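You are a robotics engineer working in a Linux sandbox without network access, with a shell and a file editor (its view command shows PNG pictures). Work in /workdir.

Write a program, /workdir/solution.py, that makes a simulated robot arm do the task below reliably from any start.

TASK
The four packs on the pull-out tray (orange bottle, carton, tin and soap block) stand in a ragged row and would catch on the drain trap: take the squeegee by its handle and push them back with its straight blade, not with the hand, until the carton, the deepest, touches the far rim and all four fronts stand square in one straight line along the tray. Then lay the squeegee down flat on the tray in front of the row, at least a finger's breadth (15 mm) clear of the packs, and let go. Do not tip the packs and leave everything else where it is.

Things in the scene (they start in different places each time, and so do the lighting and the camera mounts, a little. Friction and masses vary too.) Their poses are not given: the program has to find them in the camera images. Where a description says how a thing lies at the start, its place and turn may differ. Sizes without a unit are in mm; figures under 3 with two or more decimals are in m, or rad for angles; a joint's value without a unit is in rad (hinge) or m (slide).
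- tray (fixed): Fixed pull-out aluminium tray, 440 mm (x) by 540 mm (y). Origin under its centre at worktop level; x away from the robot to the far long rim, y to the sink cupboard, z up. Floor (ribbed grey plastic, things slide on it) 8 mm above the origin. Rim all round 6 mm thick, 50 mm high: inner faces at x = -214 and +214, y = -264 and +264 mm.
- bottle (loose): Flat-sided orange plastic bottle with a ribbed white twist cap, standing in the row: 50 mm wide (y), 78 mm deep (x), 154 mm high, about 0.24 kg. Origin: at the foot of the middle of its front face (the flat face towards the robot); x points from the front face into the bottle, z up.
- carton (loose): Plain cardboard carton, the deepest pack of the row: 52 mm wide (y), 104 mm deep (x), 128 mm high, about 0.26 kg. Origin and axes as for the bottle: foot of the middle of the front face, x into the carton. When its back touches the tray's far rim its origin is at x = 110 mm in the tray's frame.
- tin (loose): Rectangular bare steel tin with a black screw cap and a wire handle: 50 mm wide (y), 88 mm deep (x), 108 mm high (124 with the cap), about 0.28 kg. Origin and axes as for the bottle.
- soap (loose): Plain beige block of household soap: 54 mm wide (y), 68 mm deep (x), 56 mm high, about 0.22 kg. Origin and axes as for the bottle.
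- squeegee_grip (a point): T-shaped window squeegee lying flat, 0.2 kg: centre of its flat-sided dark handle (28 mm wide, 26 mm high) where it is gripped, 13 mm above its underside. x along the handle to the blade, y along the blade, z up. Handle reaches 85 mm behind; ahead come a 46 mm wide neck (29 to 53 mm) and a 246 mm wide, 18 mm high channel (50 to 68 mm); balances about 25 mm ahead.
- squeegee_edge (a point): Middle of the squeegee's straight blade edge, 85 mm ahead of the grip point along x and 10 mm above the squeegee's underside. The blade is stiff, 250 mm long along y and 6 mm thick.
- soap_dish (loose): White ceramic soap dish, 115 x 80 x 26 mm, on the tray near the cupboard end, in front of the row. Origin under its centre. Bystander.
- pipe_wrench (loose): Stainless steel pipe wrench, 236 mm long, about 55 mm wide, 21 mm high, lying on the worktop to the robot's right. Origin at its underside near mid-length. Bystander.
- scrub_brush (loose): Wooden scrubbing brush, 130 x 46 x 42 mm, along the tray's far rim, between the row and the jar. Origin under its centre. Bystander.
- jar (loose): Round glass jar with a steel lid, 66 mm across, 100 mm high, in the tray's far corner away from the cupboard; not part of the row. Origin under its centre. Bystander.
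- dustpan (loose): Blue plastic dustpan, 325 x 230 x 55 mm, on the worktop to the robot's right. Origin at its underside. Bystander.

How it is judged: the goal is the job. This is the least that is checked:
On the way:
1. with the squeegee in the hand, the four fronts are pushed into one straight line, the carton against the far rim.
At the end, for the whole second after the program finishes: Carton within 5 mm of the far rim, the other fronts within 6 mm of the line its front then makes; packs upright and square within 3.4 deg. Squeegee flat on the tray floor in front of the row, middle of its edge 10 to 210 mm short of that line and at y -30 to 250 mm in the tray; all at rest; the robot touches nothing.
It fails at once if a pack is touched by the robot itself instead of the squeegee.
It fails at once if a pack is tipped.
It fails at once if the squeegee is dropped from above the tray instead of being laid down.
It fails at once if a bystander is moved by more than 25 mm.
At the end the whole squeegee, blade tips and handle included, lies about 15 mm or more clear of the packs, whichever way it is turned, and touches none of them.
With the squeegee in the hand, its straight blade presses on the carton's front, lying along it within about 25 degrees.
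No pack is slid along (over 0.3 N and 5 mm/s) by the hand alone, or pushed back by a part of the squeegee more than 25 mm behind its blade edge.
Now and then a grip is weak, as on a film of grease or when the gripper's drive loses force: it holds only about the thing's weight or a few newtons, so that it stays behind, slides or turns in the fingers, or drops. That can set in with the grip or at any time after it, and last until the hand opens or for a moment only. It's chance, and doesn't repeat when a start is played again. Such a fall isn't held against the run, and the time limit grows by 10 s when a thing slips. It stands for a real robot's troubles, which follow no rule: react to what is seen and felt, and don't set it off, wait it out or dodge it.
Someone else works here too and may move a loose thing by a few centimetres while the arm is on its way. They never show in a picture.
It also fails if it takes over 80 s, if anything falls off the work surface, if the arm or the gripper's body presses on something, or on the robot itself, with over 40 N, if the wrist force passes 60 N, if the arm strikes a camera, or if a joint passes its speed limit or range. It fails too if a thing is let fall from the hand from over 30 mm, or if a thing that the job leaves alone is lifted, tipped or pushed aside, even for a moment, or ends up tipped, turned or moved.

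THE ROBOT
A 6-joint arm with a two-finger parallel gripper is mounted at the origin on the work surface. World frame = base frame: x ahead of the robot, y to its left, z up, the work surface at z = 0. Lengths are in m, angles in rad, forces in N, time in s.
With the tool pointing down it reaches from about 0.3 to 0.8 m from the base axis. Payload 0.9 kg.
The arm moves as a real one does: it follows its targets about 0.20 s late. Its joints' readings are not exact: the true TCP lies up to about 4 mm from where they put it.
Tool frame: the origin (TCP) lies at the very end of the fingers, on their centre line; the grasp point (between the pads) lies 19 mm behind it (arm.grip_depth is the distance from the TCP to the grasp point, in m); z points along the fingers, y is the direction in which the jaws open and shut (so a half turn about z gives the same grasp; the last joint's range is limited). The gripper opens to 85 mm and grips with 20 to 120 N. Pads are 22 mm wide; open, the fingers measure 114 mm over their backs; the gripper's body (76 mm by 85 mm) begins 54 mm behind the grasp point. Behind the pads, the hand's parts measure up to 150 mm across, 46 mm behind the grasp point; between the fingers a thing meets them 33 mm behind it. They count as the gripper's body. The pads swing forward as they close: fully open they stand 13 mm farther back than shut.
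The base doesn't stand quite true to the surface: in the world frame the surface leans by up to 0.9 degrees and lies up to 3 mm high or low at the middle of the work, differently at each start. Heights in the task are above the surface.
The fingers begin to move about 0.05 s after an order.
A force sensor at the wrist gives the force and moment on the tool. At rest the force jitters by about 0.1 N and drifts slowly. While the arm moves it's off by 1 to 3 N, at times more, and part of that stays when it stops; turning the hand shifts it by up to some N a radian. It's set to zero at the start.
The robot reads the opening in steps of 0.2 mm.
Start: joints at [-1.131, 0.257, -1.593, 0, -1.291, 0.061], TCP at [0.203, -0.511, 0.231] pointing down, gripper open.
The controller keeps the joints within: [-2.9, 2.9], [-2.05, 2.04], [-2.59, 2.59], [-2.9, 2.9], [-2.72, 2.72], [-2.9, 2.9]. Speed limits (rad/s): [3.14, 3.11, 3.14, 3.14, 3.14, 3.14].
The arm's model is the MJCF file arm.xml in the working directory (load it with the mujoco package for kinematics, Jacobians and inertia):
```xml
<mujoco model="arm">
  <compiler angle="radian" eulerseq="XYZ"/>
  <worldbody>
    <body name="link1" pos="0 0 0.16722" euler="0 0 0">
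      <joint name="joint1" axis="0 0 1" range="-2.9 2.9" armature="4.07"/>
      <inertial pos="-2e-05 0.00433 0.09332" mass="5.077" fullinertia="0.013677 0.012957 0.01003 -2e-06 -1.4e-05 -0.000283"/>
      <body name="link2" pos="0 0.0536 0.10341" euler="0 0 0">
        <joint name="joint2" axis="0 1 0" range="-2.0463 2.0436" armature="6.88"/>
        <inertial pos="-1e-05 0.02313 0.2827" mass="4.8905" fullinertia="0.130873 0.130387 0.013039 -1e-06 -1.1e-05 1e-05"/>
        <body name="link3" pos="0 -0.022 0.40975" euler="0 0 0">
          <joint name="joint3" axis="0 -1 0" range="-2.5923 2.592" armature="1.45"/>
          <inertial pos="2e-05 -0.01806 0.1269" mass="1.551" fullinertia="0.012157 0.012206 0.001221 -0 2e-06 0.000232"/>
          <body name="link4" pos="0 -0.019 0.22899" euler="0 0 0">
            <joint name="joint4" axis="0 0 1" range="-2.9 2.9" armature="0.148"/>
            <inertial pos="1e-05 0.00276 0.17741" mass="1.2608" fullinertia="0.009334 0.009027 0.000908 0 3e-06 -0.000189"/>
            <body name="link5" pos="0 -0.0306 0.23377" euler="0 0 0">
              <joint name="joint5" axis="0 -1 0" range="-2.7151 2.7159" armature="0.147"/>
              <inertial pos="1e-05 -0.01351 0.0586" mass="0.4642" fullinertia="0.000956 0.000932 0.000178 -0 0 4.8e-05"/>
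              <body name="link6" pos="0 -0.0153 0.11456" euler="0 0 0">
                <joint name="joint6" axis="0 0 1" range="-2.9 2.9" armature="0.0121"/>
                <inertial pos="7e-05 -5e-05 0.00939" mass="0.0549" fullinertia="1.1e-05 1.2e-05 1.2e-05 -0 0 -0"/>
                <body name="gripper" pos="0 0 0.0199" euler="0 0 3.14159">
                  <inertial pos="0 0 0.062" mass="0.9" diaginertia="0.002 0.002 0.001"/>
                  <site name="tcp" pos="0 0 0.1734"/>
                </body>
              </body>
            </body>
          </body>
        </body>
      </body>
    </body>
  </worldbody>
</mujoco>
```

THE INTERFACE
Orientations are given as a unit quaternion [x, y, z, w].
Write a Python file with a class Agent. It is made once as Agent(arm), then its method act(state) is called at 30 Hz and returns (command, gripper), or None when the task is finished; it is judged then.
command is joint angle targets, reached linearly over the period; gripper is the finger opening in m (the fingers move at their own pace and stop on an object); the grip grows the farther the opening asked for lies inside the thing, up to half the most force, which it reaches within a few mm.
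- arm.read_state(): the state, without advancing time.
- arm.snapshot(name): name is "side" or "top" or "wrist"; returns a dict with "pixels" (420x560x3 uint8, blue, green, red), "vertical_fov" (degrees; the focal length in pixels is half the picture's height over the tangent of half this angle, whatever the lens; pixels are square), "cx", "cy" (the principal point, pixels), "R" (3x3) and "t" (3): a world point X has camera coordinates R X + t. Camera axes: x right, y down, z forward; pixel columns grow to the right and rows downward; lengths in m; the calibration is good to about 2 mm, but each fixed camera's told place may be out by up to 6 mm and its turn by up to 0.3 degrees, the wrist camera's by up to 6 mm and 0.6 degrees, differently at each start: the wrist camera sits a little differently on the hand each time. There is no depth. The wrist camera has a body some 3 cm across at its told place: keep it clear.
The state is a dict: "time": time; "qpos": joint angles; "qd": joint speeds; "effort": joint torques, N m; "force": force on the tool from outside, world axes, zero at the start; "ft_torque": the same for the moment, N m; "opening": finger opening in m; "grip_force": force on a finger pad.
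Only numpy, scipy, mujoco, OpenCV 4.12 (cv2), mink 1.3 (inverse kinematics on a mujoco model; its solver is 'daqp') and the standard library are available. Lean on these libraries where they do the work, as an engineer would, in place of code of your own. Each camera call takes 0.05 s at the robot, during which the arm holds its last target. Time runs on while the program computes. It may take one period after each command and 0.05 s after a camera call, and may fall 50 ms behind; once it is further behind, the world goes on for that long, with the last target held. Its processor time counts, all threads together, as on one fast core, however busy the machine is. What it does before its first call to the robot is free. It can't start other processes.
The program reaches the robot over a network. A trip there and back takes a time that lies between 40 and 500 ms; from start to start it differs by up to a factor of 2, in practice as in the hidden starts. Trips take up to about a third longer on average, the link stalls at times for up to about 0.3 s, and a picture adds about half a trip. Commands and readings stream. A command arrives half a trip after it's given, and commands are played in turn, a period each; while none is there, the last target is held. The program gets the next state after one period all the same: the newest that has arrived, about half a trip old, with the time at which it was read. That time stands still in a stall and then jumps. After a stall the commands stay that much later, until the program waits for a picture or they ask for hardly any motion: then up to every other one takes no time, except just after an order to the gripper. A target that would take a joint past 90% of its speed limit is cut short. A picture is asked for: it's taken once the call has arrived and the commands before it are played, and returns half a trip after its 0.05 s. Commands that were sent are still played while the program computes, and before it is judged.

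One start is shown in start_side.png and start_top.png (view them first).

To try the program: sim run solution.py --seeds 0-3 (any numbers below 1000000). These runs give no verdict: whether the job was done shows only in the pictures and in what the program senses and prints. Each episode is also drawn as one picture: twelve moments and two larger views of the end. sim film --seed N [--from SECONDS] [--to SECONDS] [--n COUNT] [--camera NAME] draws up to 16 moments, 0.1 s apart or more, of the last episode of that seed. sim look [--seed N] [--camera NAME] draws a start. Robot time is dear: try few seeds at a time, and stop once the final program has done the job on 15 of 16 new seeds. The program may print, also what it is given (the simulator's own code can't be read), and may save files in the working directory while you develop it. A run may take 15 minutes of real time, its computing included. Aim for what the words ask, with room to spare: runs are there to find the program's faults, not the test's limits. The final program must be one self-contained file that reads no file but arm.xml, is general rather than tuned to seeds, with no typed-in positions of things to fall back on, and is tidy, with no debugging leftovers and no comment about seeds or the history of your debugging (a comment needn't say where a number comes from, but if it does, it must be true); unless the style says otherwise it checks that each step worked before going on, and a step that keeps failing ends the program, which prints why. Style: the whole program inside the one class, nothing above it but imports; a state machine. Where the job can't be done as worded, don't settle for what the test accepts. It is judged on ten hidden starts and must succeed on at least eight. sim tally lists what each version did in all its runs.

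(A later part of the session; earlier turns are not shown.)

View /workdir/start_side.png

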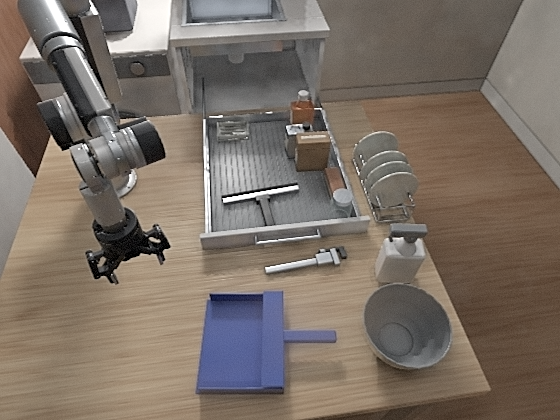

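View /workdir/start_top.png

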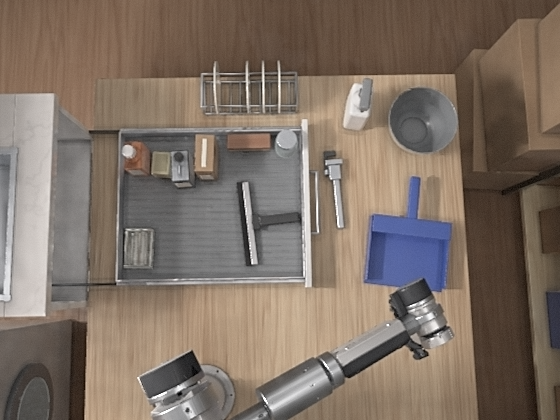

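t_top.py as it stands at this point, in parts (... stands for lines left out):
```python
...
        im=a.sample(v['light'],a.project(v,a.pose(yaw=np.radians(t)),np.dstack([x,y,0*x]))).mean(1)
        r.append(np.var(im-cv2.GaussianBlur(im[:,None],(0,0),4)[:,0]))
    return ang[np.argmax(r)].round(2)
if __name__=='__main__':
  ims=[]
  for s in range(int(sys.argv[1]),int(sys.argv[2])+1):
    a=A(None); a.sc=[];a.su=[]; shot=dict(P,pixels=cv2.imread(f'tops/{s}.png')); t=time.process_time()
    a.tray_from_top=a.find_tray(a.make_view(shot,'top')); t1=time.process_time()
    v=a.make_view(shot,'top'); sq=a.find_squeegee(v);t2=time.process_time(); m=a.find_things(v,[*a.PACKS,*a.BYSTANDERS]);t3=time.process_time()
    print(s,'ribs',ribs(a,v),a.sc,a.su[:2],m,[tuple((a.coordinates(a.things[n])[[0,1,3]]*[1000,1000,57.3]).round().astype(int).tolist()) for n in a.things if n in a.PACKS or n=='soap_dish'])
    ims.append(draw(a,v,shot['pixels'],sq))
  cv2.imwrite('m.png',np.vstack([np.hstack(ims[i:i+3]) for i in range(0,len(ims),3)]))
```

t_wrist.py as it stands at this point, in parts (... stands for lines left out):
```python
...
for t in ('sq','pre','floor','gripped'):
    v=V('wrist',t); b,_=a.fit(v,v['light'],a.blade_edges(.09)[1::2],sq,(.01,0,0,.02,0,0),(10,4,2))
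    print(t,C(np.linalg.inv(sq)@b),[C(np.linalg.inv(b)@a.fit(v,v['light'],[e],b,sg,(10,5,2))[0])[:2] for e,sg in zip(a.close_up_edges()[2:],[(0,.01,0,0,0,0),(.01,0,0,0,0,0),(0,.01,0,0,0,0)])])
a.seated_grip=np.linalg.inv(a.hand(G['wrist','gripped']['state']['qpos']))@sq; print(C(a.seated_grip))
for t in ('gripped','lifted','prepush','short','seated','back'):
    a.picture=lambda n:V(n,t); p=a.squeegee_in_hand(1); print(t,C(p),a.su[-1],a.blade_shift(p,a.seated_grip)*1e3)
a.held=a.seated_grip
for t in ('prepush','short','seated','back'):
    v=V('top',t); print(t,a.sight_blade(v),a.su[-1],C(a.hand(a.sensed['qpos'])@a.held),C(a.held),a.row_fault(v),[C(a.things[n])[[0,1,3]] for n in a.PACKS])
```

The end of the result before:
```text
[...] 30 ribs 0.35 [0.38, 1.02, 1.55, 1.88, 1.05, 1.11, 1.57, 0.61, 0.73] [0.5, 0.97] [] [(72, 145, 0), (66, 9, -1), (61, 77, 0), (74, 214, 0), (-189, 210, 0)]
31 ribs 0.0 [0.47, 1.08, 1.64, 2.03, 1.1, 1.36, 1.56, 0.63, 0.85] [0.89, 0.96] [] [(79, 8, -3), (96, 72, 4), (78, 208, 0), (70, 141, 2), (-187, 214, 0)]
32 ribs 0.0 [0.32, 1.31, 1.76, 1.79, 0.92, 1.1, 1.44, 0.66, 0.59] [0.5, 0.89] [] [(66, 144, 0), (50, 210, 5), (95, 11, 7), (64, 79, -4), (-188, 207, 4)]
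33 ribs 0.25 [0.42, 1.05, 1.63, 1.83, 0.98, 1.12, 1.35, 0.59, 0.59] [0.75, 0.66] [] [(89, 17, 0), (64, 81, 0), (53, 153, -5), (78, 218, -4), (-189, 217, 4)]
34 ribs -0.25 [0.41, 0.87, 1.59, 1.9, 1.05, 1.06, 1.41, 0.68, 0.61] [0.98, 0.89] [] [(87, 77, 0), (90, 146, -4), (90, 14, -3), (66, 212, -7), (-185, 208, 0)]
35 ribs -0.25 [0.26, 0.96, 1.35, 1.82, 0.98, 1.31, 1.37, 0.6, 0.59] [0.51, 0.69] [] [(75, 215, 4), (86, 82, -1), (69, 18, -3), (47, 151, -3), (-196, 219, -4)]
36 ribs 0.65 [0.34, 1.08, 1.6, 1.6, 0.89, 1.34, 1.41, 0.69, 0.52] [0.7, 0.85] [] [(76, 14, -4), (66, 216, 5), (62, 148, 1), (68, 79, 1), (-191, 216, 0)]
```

```bash
cd /workdir; cat > t_prof.py <<'E'
from t_top import *
rows=[]
for s in (1,5,6,8,13,14,17,21,22,29,32,33,35,36):
    a=A(None); a.sc=[];a.su=[]; shot=dict(P,pixels=cv2.imread(f'tops/{s}.png'))
    v=a.make_view(shot,'top'); r=[]
    class B(A):
        def fit_tray(s,v,p): return super().fit_tray(v,p)[0],1
    a=B(None);a.sc=[];a.su=[]; a.tray_from_top=a.find_tray(v); v=a.make_view(shot,'top')
    n=np.arange(-.025,.0301,.0005); t=np.linspace(-.24,.24,420)
    N,T=np.meshgrid(n,t,indexing='ij')
    for X,Y in ((.214+N,T),(-.214-N,T),(T,.264+N),(T,-.264-N)):
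        im=cv2.remap(shot['pixels'],a.project(v,np.eye(4),np.dstack([X,Y,0*X+.042])).astype('f4'),None,cv2.INTER_CUBIC)
        im[50,::8]=(0,255,0); im[62,::8]=(0,0,255); im[-3:]=0; im[:,-4:]=0; r.append(im)
    rows.append(np.hstack(r))
cv2.imwrite('m.png',np.vstack(rows))
E
python3 t_prof.py
```

View /workdir/m.png

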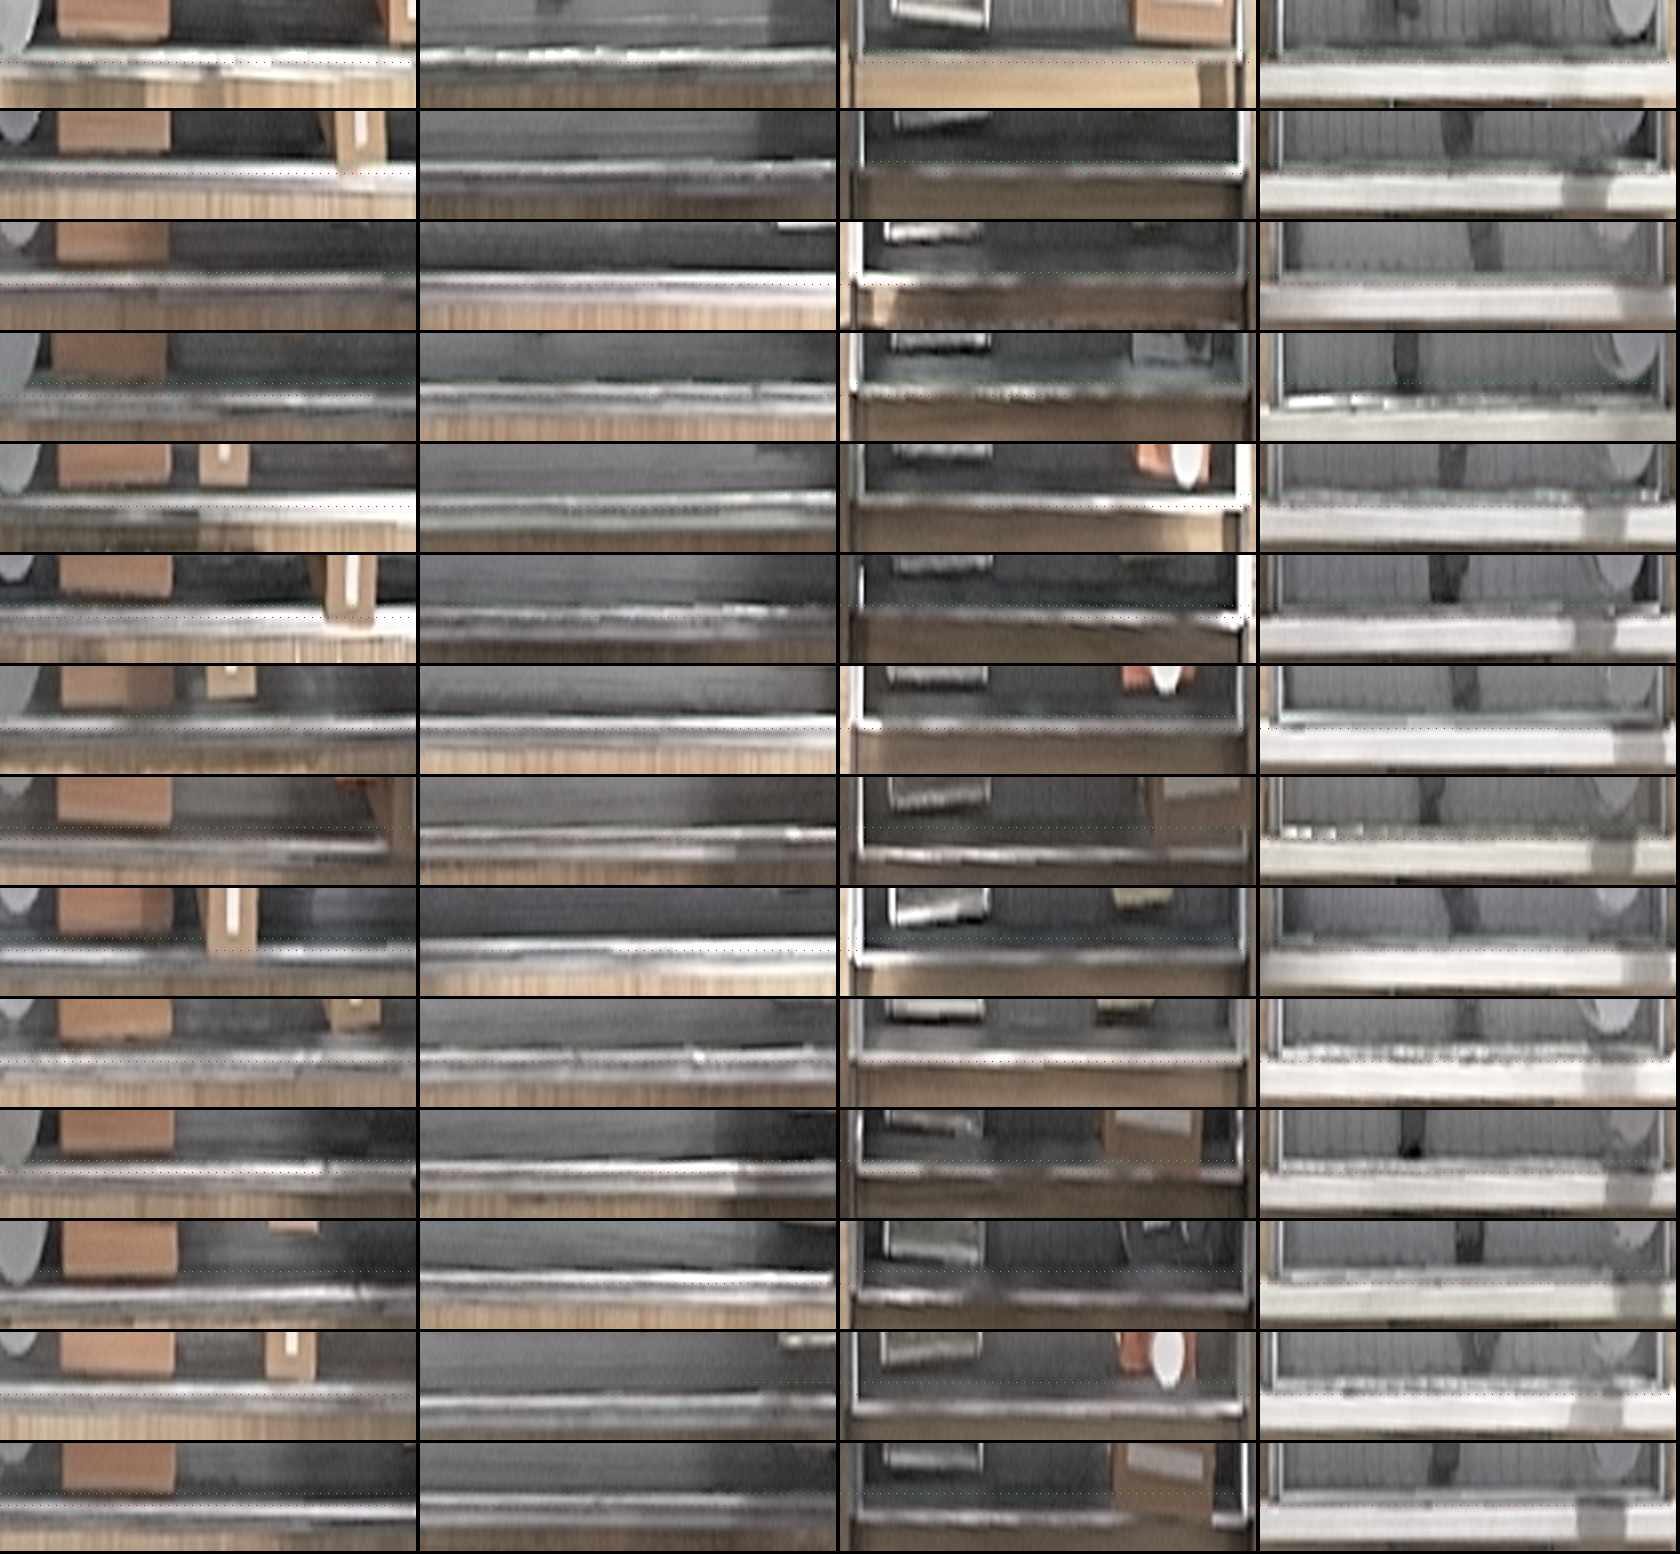

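```bash
cd /workdir; python3 - <<'E'
s=open('solution.py').read()
def R(a,b):
    global s
    assert a in s,a
    s=s.replace(a,b)
def between(a,b,new):
    global s
    i=s.index(a); j=s.index(b,i); s=s[:i]+new+s[j:]
R("""    # Heights of the TCP for the three looks at the squeegee, and of the carried squeegee.
    HIGH, MIDDLE, LOW, HOVER = 0.24, 0.075, 0.036, 0.012
""","""    # Heights of the TCP for the two looks at the squeegee, and of the carried squeegee.
    HIGH, LOW, HOVER = 0.30, 0.06, 0.012
""")
s=s.replace("self.MIDDLE","self.LOW")
between("    def approach(self):","    def carry(self):",'''    def approach(self):
        """Look from high above the squeegee; the first time, calibrate the wrist camera too."""
        if self.hand()[2, 3] < self.HIGH / 2:
            yield from self.move(self.at_height(self.HIGH), 0.35)
        yield from self.move(self.over_handle(self.HIGH), 0.5)
        yield from self.hold(0.4)
        view = self.picture('wrist')
        if self.mount is None:
            view = self.calibrate_wrist(view)
            if view is None:
                return self.retry('fingers or tray rim not seen by the wrist camera', 'approach')
        found = self.find_squeegee(view)
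        if found is None:
            return self.retry('squeegee not seen from above', 'approach')
        self.squeegee = found
        return 'inspect'

    def inspect(self):
        """Stop just over the handle and see that it is still there."""
        self.jaws = self.AJAR
        yield from self.move(self.over_handle(self.LOW), 0.3)
        yield from self.hold(0.35)
        found = self.find_squeegee(self.picture('wrist'), near=self.squeegee)
        if found is None:
            return self.retry('squeegee not under the hand', 'approach')
        shift = self.blade_shift(found, self.squeegee)
        self.squeegee = found
        if shift > 0.012:
            return self.retry('squeegee is not where it was', 'inspect')
        return 'grasp'

    def grasp(self):
        yield from self.move(self.over_handle(0.036), 0.10)
        arrived = yield from self.move(self.over_handle(self.GRIP_HEIGHT), 0.05, self.bump_watch(8.0))
        if not arrived:
            yield from self.move(self.at_height(self.LOW), 0.10)
            return self.retry('fingers met something beside the handle', 'inspect')
        yield from self.hold(0.25)
        self.jaws = self.SHUT
        yield from self.wait_for(self.grip_is_firm, 2.0)
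        self.held = self.seated_grip = np.linalg.inv(self.grip_pose)
        self.seated_grip = self.squeegee_in_hand(tolerance=0.009)
        if self.seated_grip is None:
            return self.retry('no firm grip on the handle', 'regrip')
        return 'lift'

    def lift(self):
        yield from self.move(self.shifted(z=self.HOVER), 0.04)
        yield from self.hold(0.35)
        if self.squeegee_in_hand() is None:
            return self.retry('squeegee did not come up with the hand', 'regrip')
        return 'carry'

''')
R("""        fault = self.row_fault(self.picture('top'))
        self.row_done""","""        self.find_things(self.picture('top'), self.PACKS)
        fault = self.row_fault(0.005, np.radians(7))
        self.row_done""")
between("    def confirm(self):","        if fault:\n            self.row_done = False",'''    def confirm(self):
        """From above the row, with the hand clear, check the row and the squeegee closely."""
        self.find_things(self.picture('top'), self.PACKS)
        yield from self.move(self.at_height(self.HIGH / 2), 0.35)
        yield from self.move(self.pose(0, 0.09, self.HIGH, 0, -self.LEAN), 0.3)
        yield from self.hold(0.4)
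        view = self.picture('wrist')
        found = self.find_squeegee(view, near=self.squeegee)
        if found is None:
            return self.retry('squeegee not under the hand', 'approach')
        self.squeegee = found
        tray, _ = self.fit_tray(view, np.eye(4))
        self.fit_packs({**view, 'camera': view['camera'] @ tray}, self.PACKS)
        fault = self.row_fault(0.005, np.radians(3.4))
''')
R("""            self.row_done = False
            return self.retry(f'row not straight: {fault}', 'inspect')
""","""            self.row_done = False
            return self.retry(f'row not straight: {fault}', 'inspect')
        found = np.linalg.inv(tray) @ found
""")
between("    def row_fault(self, view):","    def grip_is_firm",'''    def row_fault(self, offset, turn):
        """What is wrong with the row as last seen, beyond the given limits, or None."""
        line = self.things['carton'][0, 3]
        if line < self.LINE - offset:
            return 'carton short of the rim'
        for name in self.PACKS:
            x, _, _, yaw, _, _ = self.coordinates(self.things[name])
            if abs(x - line) > offset:
                return f'{name} out of line'
            if abs(yaw) > turn:
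                return f'{name} askew'
        return None

''')
R("'wood': np.clip((red - blue + 0.05) / 0.35, 0, 1)}","'warm': red - blue}")
R("""        score, pose = self.search(view, [(view['wood'], self.FLOOR + self.RIM_TOP, patches)],
""","""        wood = np.clip((view['warm'] - np.percentile(view['warm'], 10)) / 0.35, 0, 1)
        score, pose = self.search(view, [(wood, self.FLOOR + self.RIM_TOP, patches)],
""")
R("if score > 0.15 and support > 0.5 else None","if score > 0.15 and support > 0.4 else None")
between("    def fit_tray(self","    def calibrate_wrist",'''    def fit_tray(self, view, pose):
        """Refine the tray's pose on its outline, then on the rim's inner edge and the front panel."""
        sigma = (0.01, 0.01, 0.005, 0.02, 0, 0)
        outer = self.loop(self.rectangle(-0.226, 0.226, -0.288, 0.27, self.RIM_TOP), -1)
        pose, _ = self.fit(view, view['warm'], outer, pose, sigma, self.reaches(view, pose, 0.02)[:2], 50)
        inner = self.loop(self.rectangle(-self.RIM_X, self.RIM_X, -self.RIM_Y, self.RIM_Y, self.RIM_TOP), -1)
        panel = (*outer[0][:2], 1)
        return self.fit(view, view['light'], [panel, *inner[1:]], pose, sigma, self.reaches(view, pose, 0.008), 50)

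''')
R("return pose if score > 0.4 and support > 0.5 else None","return pose if score > 0.4 and support > 0.6 else None")
R("def squeegee_in_hand(self, tolerance=0.003)","def squeegee_in_hand(self, tolerance=0.0025)")
R("(0.004, 0.002, 0.004, 0.02, 0, 0), (20, 8, 3))\n        in_place = support > 0.6","(0.004, 0, 0, 0.02, 0, 0), (24, 8, 4))\n        in_place = support > 0.35")
between("        looks, seen = self.looks(view), {}","    # ------------------------------------------------------------------ image tools",'''        looks = self.looks(view)

        def place(order, found):
            for name in order:
                taken = [pose[1, 3] for other, (_, pose) in found.items() if {name, other} <= set(self.PACKS)]
                found = {**found, name: self.search(view, looks[name], areas.get(name, row),
                                                    np.arange(-12, 13, 4), 0.002, taken)}
            return found

        # The tin mirrors the soap beside it, so either may be taken for the other.
        found = place([name for name in names if name not in ('soap', 'tin')], {})
        found = max(place(('soap', 'tin'), found), place(('tin', 'soap'), found),
                    key=lambda choice: choice['soap'][0] + choice['tin'][0])
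        seen = {name: pose for name, (score, pose) in found.items() if score > 0.3}
        self.things.update(seen)
        self.fit_packs(view, [name for name in self.PACKS if name in seen])
        return [name for name in names if name not in seen]

    def fit_packs(self, view, names):
        """Refine the packs' poses on the edges of their tops, leaving out what neighbours hide."""
        colours = cv2.merge([view['light'], 2 * view['red'], 2 * view['yellow']])

        def top(name, height):
            depth, width, _ = self.PACKS[name]
            return self.rectangle(0, depth, -width / 2, width / 2, height)

        for name in names:
            height, pose = self.PACKS[name][2], self.things[name]
            edges = self.loop(top(name, height), 0)
            if name == 'carton':
                edges += self.loop(self.rectangle(0.012, 0.092, -0.0064, 0.0064, height), 0)[::2]
            hidden = np.zeros(colours.shape[:2], np.float32)
            for other in names:
                if self.PACKS[other][2] > height:
                    body = np.vstack([top(other, height), top(other, self.PACKS[other][2])])
                    corners = np.rint(self.project(view, self.things[other], body)).astype(np.int32)
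                    cv2.fillConvexPoly(hidden, cv2.convexHull(corners), 1)
            self.things[name], _ = self.fit(view, colours, edges, pose, (0.003, 0.003, 0, 0.06, 0, 0),
                                            self.reaches(view, pose, 0.005), hidden=cv2.dilate(hidden, None))

''')
R("first = max(self.pixels(view, pose, length), 3)","first = max(self.pixels(view, pose, length), 2)")
R("visible = np.isfinite(strength).all(axis=1)","visible = np.isfinite(strength[:, strength.shape[1] // 2])")
R("self.sample(hidden.astype(np.float32), where[None])","self.sample(hidden, where[None])")
R("""        if support < 0.7 or self.blade_shift(pose, expected) > 0.012:""","""        if support < 0.7 or self.blade_shift(pose, expected) > 0.015:""")
open('solution.py','w').write(s)

s=open('t_top.py').read()
s=s.replace("""    a.tray_from_top=a.find_tray(a.make_view(shot,'top')); t1""","""    shot=recal(shot); t=time.process_time()
    a.tray_from_top=a.find_tray(a.make_view(shot,'top')); t1""")
s=s.replace("if __name__","""def recal(shot):
    class B(Agent):
        def fit(s,v,im,e,p,sg,re,*x): return super().fit(v,im,e,p,(.02,.02,.05,.03,.02,.02),(8,5,4,3,2) if im is v['warm'] else (4,3,2,2),*x)[0],1
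    b=B(None); T=b.find_tray(b.make_view(shot,'top')); c=b.coordinates(T)
    M=b.make_view(shot,'top')['told']@T@np.linalg.inv(b.pose(c[0],c[1],.008,c[3]))
    return dict(shot,R=M[:3,:3],t=M[:3,3])
if __name__""")
s=s.replace("""    ims.append(draw(a,v,shot['pixels'],sq))""","""    a.held=np.eye(4); a.hand=lambda:sq; t=time.process_time(); path=a.plan_path(sq,a.run_up_pose()); t=time.process_time()-t
    M=a.clearance_maps(.002)[0]; cl=[M[tuple(np.rint((a.apply(p,a.outline())[:,:2]+.4)/.002).astype(int).T)].min()*1e3 for p in path or []]
    print('    plan %.2fs'%t,np.round(cl[::5]),round(min(cl)))
    ims.append(draw(a,v,shot['pixels'],sq,path))""")
open('t_top.py','w').write(s)
s=open('t_wrist.py').read()
s=s.replace("a.row_fault(v)","a.find_things(v,a.PACKS)").replace("a.seated_grip=np.linalg.inv(a.hand(G['wrist','gripped']['state']['qpos']))@sq","a.seated_grip=np.linalg.inv(a.grip_pose)")
s+="""
v=V('wrist','end'); tr,su=a.fit_tray(v,np.eye(4)); a.fit_packs({**v,'camera':v['camera']@tr},a.PACKS); print(C(tr),su,a.su[-4:],[C(a.things[n])[[0,1,3]] for n in a.PACKS])
"""
open('t_wrist.py','w').write(s)
E
export OMP_NUM_THREADS=1 OPENBLAS_NUM_THREADS=1; python3 t_wrist.py; python3 t_top.py 13 36;  python3 t_top.py 1 12
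```

View /workdir/m.png

```text
tray [433.   35.1   4.6   0.    0.    0. ] ribs -0.1
sq top [   5.1 -163.4   -0.5   99.7    0.     0. ]
start [1.0, 0.23, 0.54] [ 0.9  1.3 -3.2 -0.2  0.1  0. ] [433.   32.8   4.1  -0.    0.    0. ]
sq [0.9, 0.0, 0.5] [ 1.7  1.  -2.7  0.  -0.  -0. ] [432.4  34.5   4.8   0.1   0.    0. ]
survey [1.0, 0.85, 0.82] [ 1.5  1.2 -3.  -0.1  0.   0. ] [436.4  40.1   5.7  -0.4   0.    0. ]
ribs -2.0
[   0.1 -160.    -4.3  100.8    0.     0. ] [ 435.4 -119.8    1.4  100.4    0.     0. ] 1.1 1.0
pre [   0.7 -160.2   -3.5  100.8    0.     0. ] [ 436.  -120.1    2.2  100.4    0.     0. ] 1.27 1.0
sq [0.2 0.  0.  0.1 0.  0. ] [array([-0. , -2.4]), array([-0.3,  0. ]), array([-0. ,  0.3])]
pre [-0.  0.  0. -0.  0.  0.] [array([ 0. , -0.5]), array([ 0.1, -0. ]), array([0., 0.])]
floor [ 0.  0.  0. -0.  0.  0.] [array([0. , 1.4]), array([0., 0.]), array([ 0. , -0.2])]
gripped [0.4 0.  0.  0.6 0.  0. ] [array([ 0. , -0.2]), array([ 0., -0.]), array([ 0. , -1.9])]
[-7.4  0.  -5.8  0.  20.   0. ]
gripped [-4.7  0.  -6.8  0.  20.   0. ] 0.79 2.9321266000942847
lifted [-4.8  0.  -6.8 -0.  20.  -0. ] 0.79 2.8300054874004994
prepush [-4.8  0.  -6.8  0.  20.   0. ] 0.8 2.8085244086451056
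short [-4.8  0.  -6.8  0.1 20.   0. ] 0.78 2.9118502446928813
seated [-4.6  0.  -6.8 -0.4 20.  -0.2] 0.71 4.002811301577448
back [-4.8  0.  -6.8  0.  20.   0. ] 0.78 2.8631402662418233
prepush True 1.0 [-70.  112.7   6.4   0.5  -0.1   0. ] [ 2.2  2.3 -9.3  0.1 20.   0. ] [] [array([ 82. , 142.8,  -4.2]), array([70.4,  9.1,  0.5]), array([66. , 74.7,  7.4]), array([ 81.1, 207.4,   1.1])]
short True 1.0 [ 12.9 112.1   6.4   0.4  -0.1   0. ] [ 3.   1.1 -9.6 -0.  20.  -0. ] [] [array([ 95. , 142.8,   0.4]), array([94.2,  8.2,  0.2]), array([96.2, 75.8,  0.6]), array([ 96. , 207.2,  -0.4])]
seated True 1.0 [ 27.8 112.4   4.7  -0.2   0.3  -0. ] [ 3.2  1.4 -9.7 -0.4 20.  -0.1] [] [array([107.1, 142. ,   0.8]), array([107.2,   7.7,   0.5]), array([111.5,  75.4,  -0. ]), array([111.6, 206.5,  -0.4])]
back True 1.0 [-14.3 112.7   6.4   0.2  -0.1   0. ] [ 2.8  1.9 -9.5 -0.2 20.  -0.1] [] [array([107.7, 142.1,   0.3]), array([107.3,   7.5,   0.6]), array([111.3,  75.5,  -0.1]), array([111.9, 206.4,  -0.5])]
[-0.   0.8  0.1 -0.   0.   0. ] 0.6582278481012658 [0.57, 0.61, 0.78, 0.74] [array([107.6, 143.2,  -0. ]), array([106.9,   9. ,   0.4]), array([108.3,  77.1,   0.1]), array([112.2, 205.5,  -0.2])]
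13 ribs -0.55 [0.49, 0.94, 1.55, 1.87, 1.69, 0.62, 0.55, 1.09, 1.15, 1.15, 1.09] [0.74, 1.0] [] [(86, 209, 5), (77, 8, 0), (-179, 208, 0), (87, 140, 7), (60, 81, -6)]
    plan 0.26s [24. 44. 58. 68. 75. 72. 64. 60. 50. 44. 42. 36.] 20
14 ribs -0.25 [0.52, 0.96, 1.65, 1.92, 1.41, 0.62, 0.65, 0.82, 1.22, 1.22, 0.82] [0.77, 0.97] [] [(57, 12, -4), (94, 144, -3), (-182, 214, -4), (75, 206, 7), (51, 80, -2)]
    plan 0.26s [14. 32. 44. 53. 60. 61. 57. 54. 50. 42. 40. 33.] 14
15 ribs 0.15 [0.44, 0.95, 1.54, 1.85, 1.67, 0.57, 0.77, 1.03, 1.24, 1.24, 1.03] [0.74, 1.0] [] [(48, 145, 4), (85, 79, 4), (-189, 214, 0), (83, 10, 5), (75, 212, -3)]
    plan 0.27s [22. 44. 51. 58. 64. 67. 66. 64. 51. 41. 36. 28.] 21
16 ribs 0.05 [0.53, 1.15, 1.52, 1.84, 1.56, 0.65, 0.68, 0.8, 1.0, 1.1, 0.76] [0.75, 1.0] [] [(90, 13, 3), (58, 80, 1), (-183, 212, 0), (68, 211, -5), (85, 167, 4)]
    plan 0.39s [14. 40. 54. 68. 70. 74. 70. 59. 51. 46. 46. 38.] 14
17 ribs -0.35 [0.51, 1.0, 1.58, 1.89, 1.49, 0.66, 0.53, 0.94, 1.18, 1.18, 0.94] [0.99, 1.0] [] [(71, 205, -4), (78, 11, 2), (-187, 210, 0), (70, 78, -1), (84, 146, -3)]
    plan 0.38s [10. 30. 42. 54. 66. 73. 68. 62. 52. 44. 46. 36.] 10
18 ribs 0.3 [0.51, 1.04, 1.57, 1.77, 1.43, 0.46, 0.67, 1.04, 1.3, 1.3, 1.04] [0.75, 0.97] [] [(79, 10, -4), (93, 141, 4), (-186, 206, 4), (78, 210, 2), (63, 82, -2)]
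    plan 0.27s [10. 36. 47. 52. 62. 73. 64. 58. 48. 43. 40. 30.] 10
19 ribs 0.0 [0.5, 0.94, 1.44, 1.88, 1.38, 0.6, 0.49, 0.95, 1.24, 1.24, 0.95] [0.91, 0.94] [] [(77, 211, 4), (92, 77, 1), (-187, 210, 0), (82, 143, -2), (84, 11, 0)]
    plan 0.24s [18. 42. 58. 74. 73. 68. 60. 53. 50. 50. 50. 38.] 18
20 ribs -0.4 [0.52, 1.03, 1.62, 2.03, 1.77, 0.71, 0.78, 1.11, 1.45, 1.45, 1.11] [0.8, 1.0] [] [(49, 143, 0), (78, 75, -4), (-179, 208, 0), (53, 14, 0), (64, 208, -7)]
    plan 0.25s [18. 42. 54. 58. 63. 62. 56. 52. 50. 41. 38. 30.] 18
21 ribs 0.0 [0.39, 0.86, 1.66, 1.36, 1.34, 0.62, 0.49, 1.03, 1.17, 1.17, 1.03] [0.95, 0.98] [] [(88, 143, 1), (94, 208, -3), (-187, 208, 0), (58, 78, 1), (70, 7, -4)]
    plan 0.22s [16. 38. 48. 58. 67. 66. 63. 58. 56. 46. 46. 36.] 16
22 ribs -0.05 [0.51, 0.99, 1.45, 1.95, 1.9, 0.72, 0.66, 1.14, 1.39, 1.39, 1.14] [0.83, 0.97] [] [(57, 145, 0), (90, 14, -1), (-186, 216, -4), (66, 212, -2), (77, 74, -5)]
    plan 0.22s [22. 48. 60. 62. 65. 66. 66. 55. 43. 44. 40. 32.] 22
23 ribs -0.2 [0.57, 1.14, 1.65, 1.94, 1.65, 0.62, 0.45, 1.07, 1.11, 1.11, 1.07] [0.96, 1.0] [] [(77, 209, 0), (57, 8, 0), (-182, 208, 4), (69, 77, 0), (61, 142, 1)]
    plan 0.30s [ 8. 32. 44. 50. 58. 65. 65. 56. 50. 50. 44. 36.] 8
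24 ribs -0.1 [0.58, 1.09, 1.58, 1.87, 1.48, 0.49, 0.56, 0.9, 1.32, 1.32, 0.9] [0.94, 0.98] [] [(81, 77, 1), (90, 8, -5), (-185, 210, 0), (86, 142, 3), (66, 208, -3)]
    plan 0.22s [20. 48. 62. 76. 70. 67. 66. 61. 50. 46. 44. 32.] 20
25 ribs 0.1 [0.41, 0.87, 1.46, 1.85, 1.69, 0.51, 0.6, 1.06, 1.09, 1.09, 1.06] [0.81, 0.97] [] [(84, 84, -11), (96, 13, 3), (-189, 212, 0), (55, 142, -1), (62, 210, 1)]
    plan 0.24s [20. 50. 62. 66. 69. 68. 69. 56. 47. 44. 42. 34.] 20
26 ribs -0.1 [0.52, 1.04, 1.56, 2.0, 1.48, 0.47, 0.52, 1.07, 1.32, 1.32, 1.07] [0.78, 1.0] [] [(71, 75, -4), (78, 8, 0), (-183, 208, 0), (64, 212, 4), (58, 140, 4)]
    plan 0.23s [10. 32. 42. 50. 56. 64. 69. 68. 62. 60. 41. 32.] 10
27 ribs -0.15 [0.6, 1.07, 1.58, 1.91, 1.51, 0.63, 0.7, 0.96, 1.49, 1.49, 0.96] [0.78, 0.99] [] [(46, 11, 0), (68, 75, 5), (-179, 208, 0), (86, 210, 4), (62, 141, -1)]
    plan 0.23s [18. 32. 42. 50. 57. 58. 56. 50. 46. 45. 40. 36.] 18
28 ribs 0.7 [0.51, 1.12, 1.51, 1.74, 1.35, 0.62, 0.75, 0.99, 1.08, 1.08, 0.99] [0.78, 0.9] [] [(63, 80, 0), (78, 207, -4), (-179, 212, 0), (90, 13, 0), (96, 143, -3)]
    plan 0.23s [20. 42. 56. 69. 70. 70. 68. 60. 51. 45. 46. 37.] 20
29 ribs 0.15 [0.52, 1.16, 1.58, 1.96, 1.56, 0.56, 0.65, 0.99, 1.33, 1.33, 0.99] [0.74, 1.0] [] [(84, 78, -4), (78, 142, 4), (-191, 208, 0), (50, 212, -1), (64, 14, -4)]
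    plan 0.25s [24. 47. 55. 65. 67. 62. 56. 52. 50. 41. 44. 36.] 22
30 ribs 0.25 [0.51, 1.02, 1.54, 1.88, 1.56, 0.61, 0.73, 1.05, 1.12, 1.12, 1.05] [0.76, 0.98] [] [(71, 144, 0), (65, 9, -1), (-187, 210, 0), (61, 77, 0), (73, 216, -3)]
    plan 0.24s [22. 40. 54. 62. 66. 62. 58. 53. 52. 49. 44. 36.] 22
31 ribs 0.0 [0.6, 1.09, 1.63, 2.04, 1.56, 0.62, 0.85, 1.09, 1.38, 1.38, 1.09] [0.85, 0.95] [] [(79, 10, -5), (94, 73, 4), (-187, 214, 0), (78, 209, 0), (69, 143, 2)]
    plan 0.24s [10. 27. 38. 48. 64. 73. 64. 58. 49. 47. 40. 28.] 10
32 ribs -0.15 [0.45, 1.29, 1.77, 1.8, 1.44, 0.67, 0.6, 0.92, 1.09, 1.09, 0.92] [0.88, 0.98] [] [(67, 142, 0), (50, 208, 4), (-188, 207, 4), (94, 12, 4), (63, 78, -4)]
    plan 0.27s [10. 38. 58. 63. 66. 69. 72. 64. 60. 48. 41. 34.] 10
33 ribs 0.1 [0.59, 1.08, 1.64, 1.84, 1.41, 0.62, 0.57, 0.98, 1.14, 1.14, 0.98] [0.98, 0.98] [] [(83, 10, 0), (60, 73, -1), (-190, 209, 4), (49, 145, -5), (73, 208, -4)]
    plan 0.26s [14. 44. 58. 66. 73. 74. 64. 60. 49. 39. 36. 28.] 14
34 ribs -0.15 [0.49, 0.87, 1.58, 1.88, 1.41, 0.67, 0.61, 1.05, 1.08, 1.08, 1.05] [0.96, 0.98] [] [(89, 79, 0), (90, 147, -3), (-185, 208, 0), (90, 13, -2), (66, 214, -8)]
    plan 0.55s [20. 36. 45. 60. 60. 56. 60. 64. 56. 46. 44. 33.] 18
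35 ribs -0.1 [0.44, 0.93, 1.37, 1.85, 1.43, 0.64, 0.59, 0.99, 1.28, 1.28, 0.99] [0.84, 1.0] [] [(74, 208, 0), (88, 75, -1), (-190, 211, -4), (69, 13, -3), (47, 143, 1)]
    plan 0.29s [14. 36. 50. 60. 68. 66. 63. 57. 51. 42. 38. 32.] 14
36 ribs 0.5 [0.48, 1.06, 1.61, 1.61, 1.47, 0.72, 0.52, 0.89, 1.32, 1.32, 0.89] [0.89, 0.95] [] [(73, 11, -4), (61, 210, 5), (-191, 208, 0), (59, 142, 1), (65, 75, 1)]
    plan 0.29s [12. 38. 50. 58. 63. 66. 62. 58. 49. 46. 42. 32.] 12
1 ribs 0.0 [0.54, 1.06, 1.69, 1.86, 1.69, 0.7, 0.85, 1.11, 1.35, 1.35, 1.11] [0.76, 0.99] [] [(86, 143, -1), (82, 209, 3), (-180, 208, 4), (54, 10, -1), (64, 77, 4)]
    plan 0.28s [16. 36. 46. 54. 68. 66. 60. 54. 50. 50. 46. 40.] 16
2 ribs -0.15 [0.61, 1.09, 1.55, 1.96, 1.55, 0.56, 0.82, 0.9, 1.35, 1.35, 0.9] [0.94, 0.98] [] [(63, 208, -3), (56, 7, 2), (-192, 203, 4), (74, 75, 0), (65, 146, 1)]
    plan 0.28s [24. 42. 52. 60. 62. 59. 56. 50. 50. 42. 48. 38.] 22
3 ribs -0.05 [0.56, 1.11, 1.4, 1.95, 1.35, 0.66, 0.73, 1.0, 1.49, 1.49, 1.0] [0.91, 0.97] [] [(83, 143, -5), (71, 8, 1), (-192, 215, -4), (66, 74, 8), (82, 207, 1)]
    plan 0.29s [16. 36. 46. 52. 66. 73. 67. 59. 57. 53. 44. 34.] 16
4 ribs -0.2 [0.59, 1.24, 1.39, 1.98, 1.54, 0.63, 0.7, 0.98, 1.31, 1.31, 0.98] [0.82, 0.98] [] [(54, 206, 1), (91, 76, 4), (-187, 208, 0), (95, 140, 7), (87, 9, 4)]
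    plan 0.29s [16. 30. 42. 50. 68. 70. 67. 58. 46. 41. 41. 30.] 16
5 ribs -0.25 [0.51, 0.96, 1.58, 1.89, 1.59, 0.64, 0.53, 0.8, 1.3, 1.3, 0.8] [0.94, 0.99] [] [(67, 8, 3), (91, 145, 5), (-180, 212, -4), (80, 209, -6), (80, 75, 0)]
    plan 0.43s [22. 42. 58. 68. 68. 58. 56. 56. 49. 50. 46. 36.] 20
6 ribs 0.85 [0.49, 0.91, 1.66, 2.03, 1.76, 0.52, 0.48, 1.0, 1.23, 1.23, 1.0] [0.79, 1.0] [] [(79, 9, -4), (51, 80, 4), (-191, 212, 0), (89, 210, -4), (87, 143, -4)]
    plan 0.45s [16. 36. 48. 58. 62. 63. 63. 59. 55. 43. 44. 37.] 16
7 ribs -0.25 [0.61, 1.12, 1.56, 1.88, 1.65, 0.71, 0.71, 0.87, 1.33, 1.33, 0.87] [0.99, 1.0] [] [(47, 12, -1), (77, 212, 0), (-185, 210, 0), (63, 78, -6), (72, 142, 4)]
    plan 0.39s [24. 42. 48. 56. 62. 61. 54. 47. 46. 42. 46. 40.] 22
8 ribs -0.15 [0.58, 1.21, 1.49, 1.87, 1.48, 0.76, 0.77, 0.84, 1.43, 1.43, 0.84] [0.97, 0.92] [] [(66, 9, -3), (58, 74, -3), (-183, 210, 0), (87, 142, -3), (76, 212, -1)]
    plan 0.40s [12. 34. 46. 56. 70. 69. 64. 58. 54. 43. 46. 36.] 12
9 ribs 0.25 [0.51, 0.93, 1.63, 1.86, 1.63, 0.58, 0.61, 1.06, 1.48, 1.48, 1.06] [0.93, 0.98] [] [(63, 210, 0), (72, 74, 4), (-179, 208, 0), (95, 146, 4), (90, 17, -3)]
    plan 0.41s [24. 54. 65. 69. 65. 63. 58. 51. 46. 45. 42. 34.] 22
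10 ribs 0.2 [0.55, 0.92, 1.56, 1.82, 1.38, 0.63, 0.65, 0.98, 1.04, 1.04, 0.98] [0.92, 0.97] [] [(79, 11, 3), (87, 73, 4), (-189, 210, 0), (87, 143, 4), (54, 212, 0)]
    plan 0.27s [14. 38. 50. 62. 66. 75. 70. 64. 60. 44. 46. 34.] 14
11 ribs -0.2 [0.57, 1.08, 1.57, 1.68, 1.56, 0.56, 0.9, 1.05, 1.29, 1.29, 1.05] [0.93, 0.94] [] [(90, 74, -1), (86, 211, 0), (-191, 208, 0), (65, 9, 0), (95, 147, -7)]
    plan 0.43s [20. 40. 52. 61. 68. 68. 64. 56. 54. 47. 50. 40.] 20
12 ribs 0.05 [0.53, 1.03, 1.61, 1.78, 1.85, 0.63, 0.88, 0.85, 1.33, 1.33, 0.85] [0.74, 0.98] [] [(58, 206, -4), (62, 12, 5), (-184, 208, 4), (68, 77, 3), (60, 146, -7)]
    plan 0.28s [14. 30. 42. 48. 62. 70. 68. 56. 52. 48. 38. 34.] 14
```

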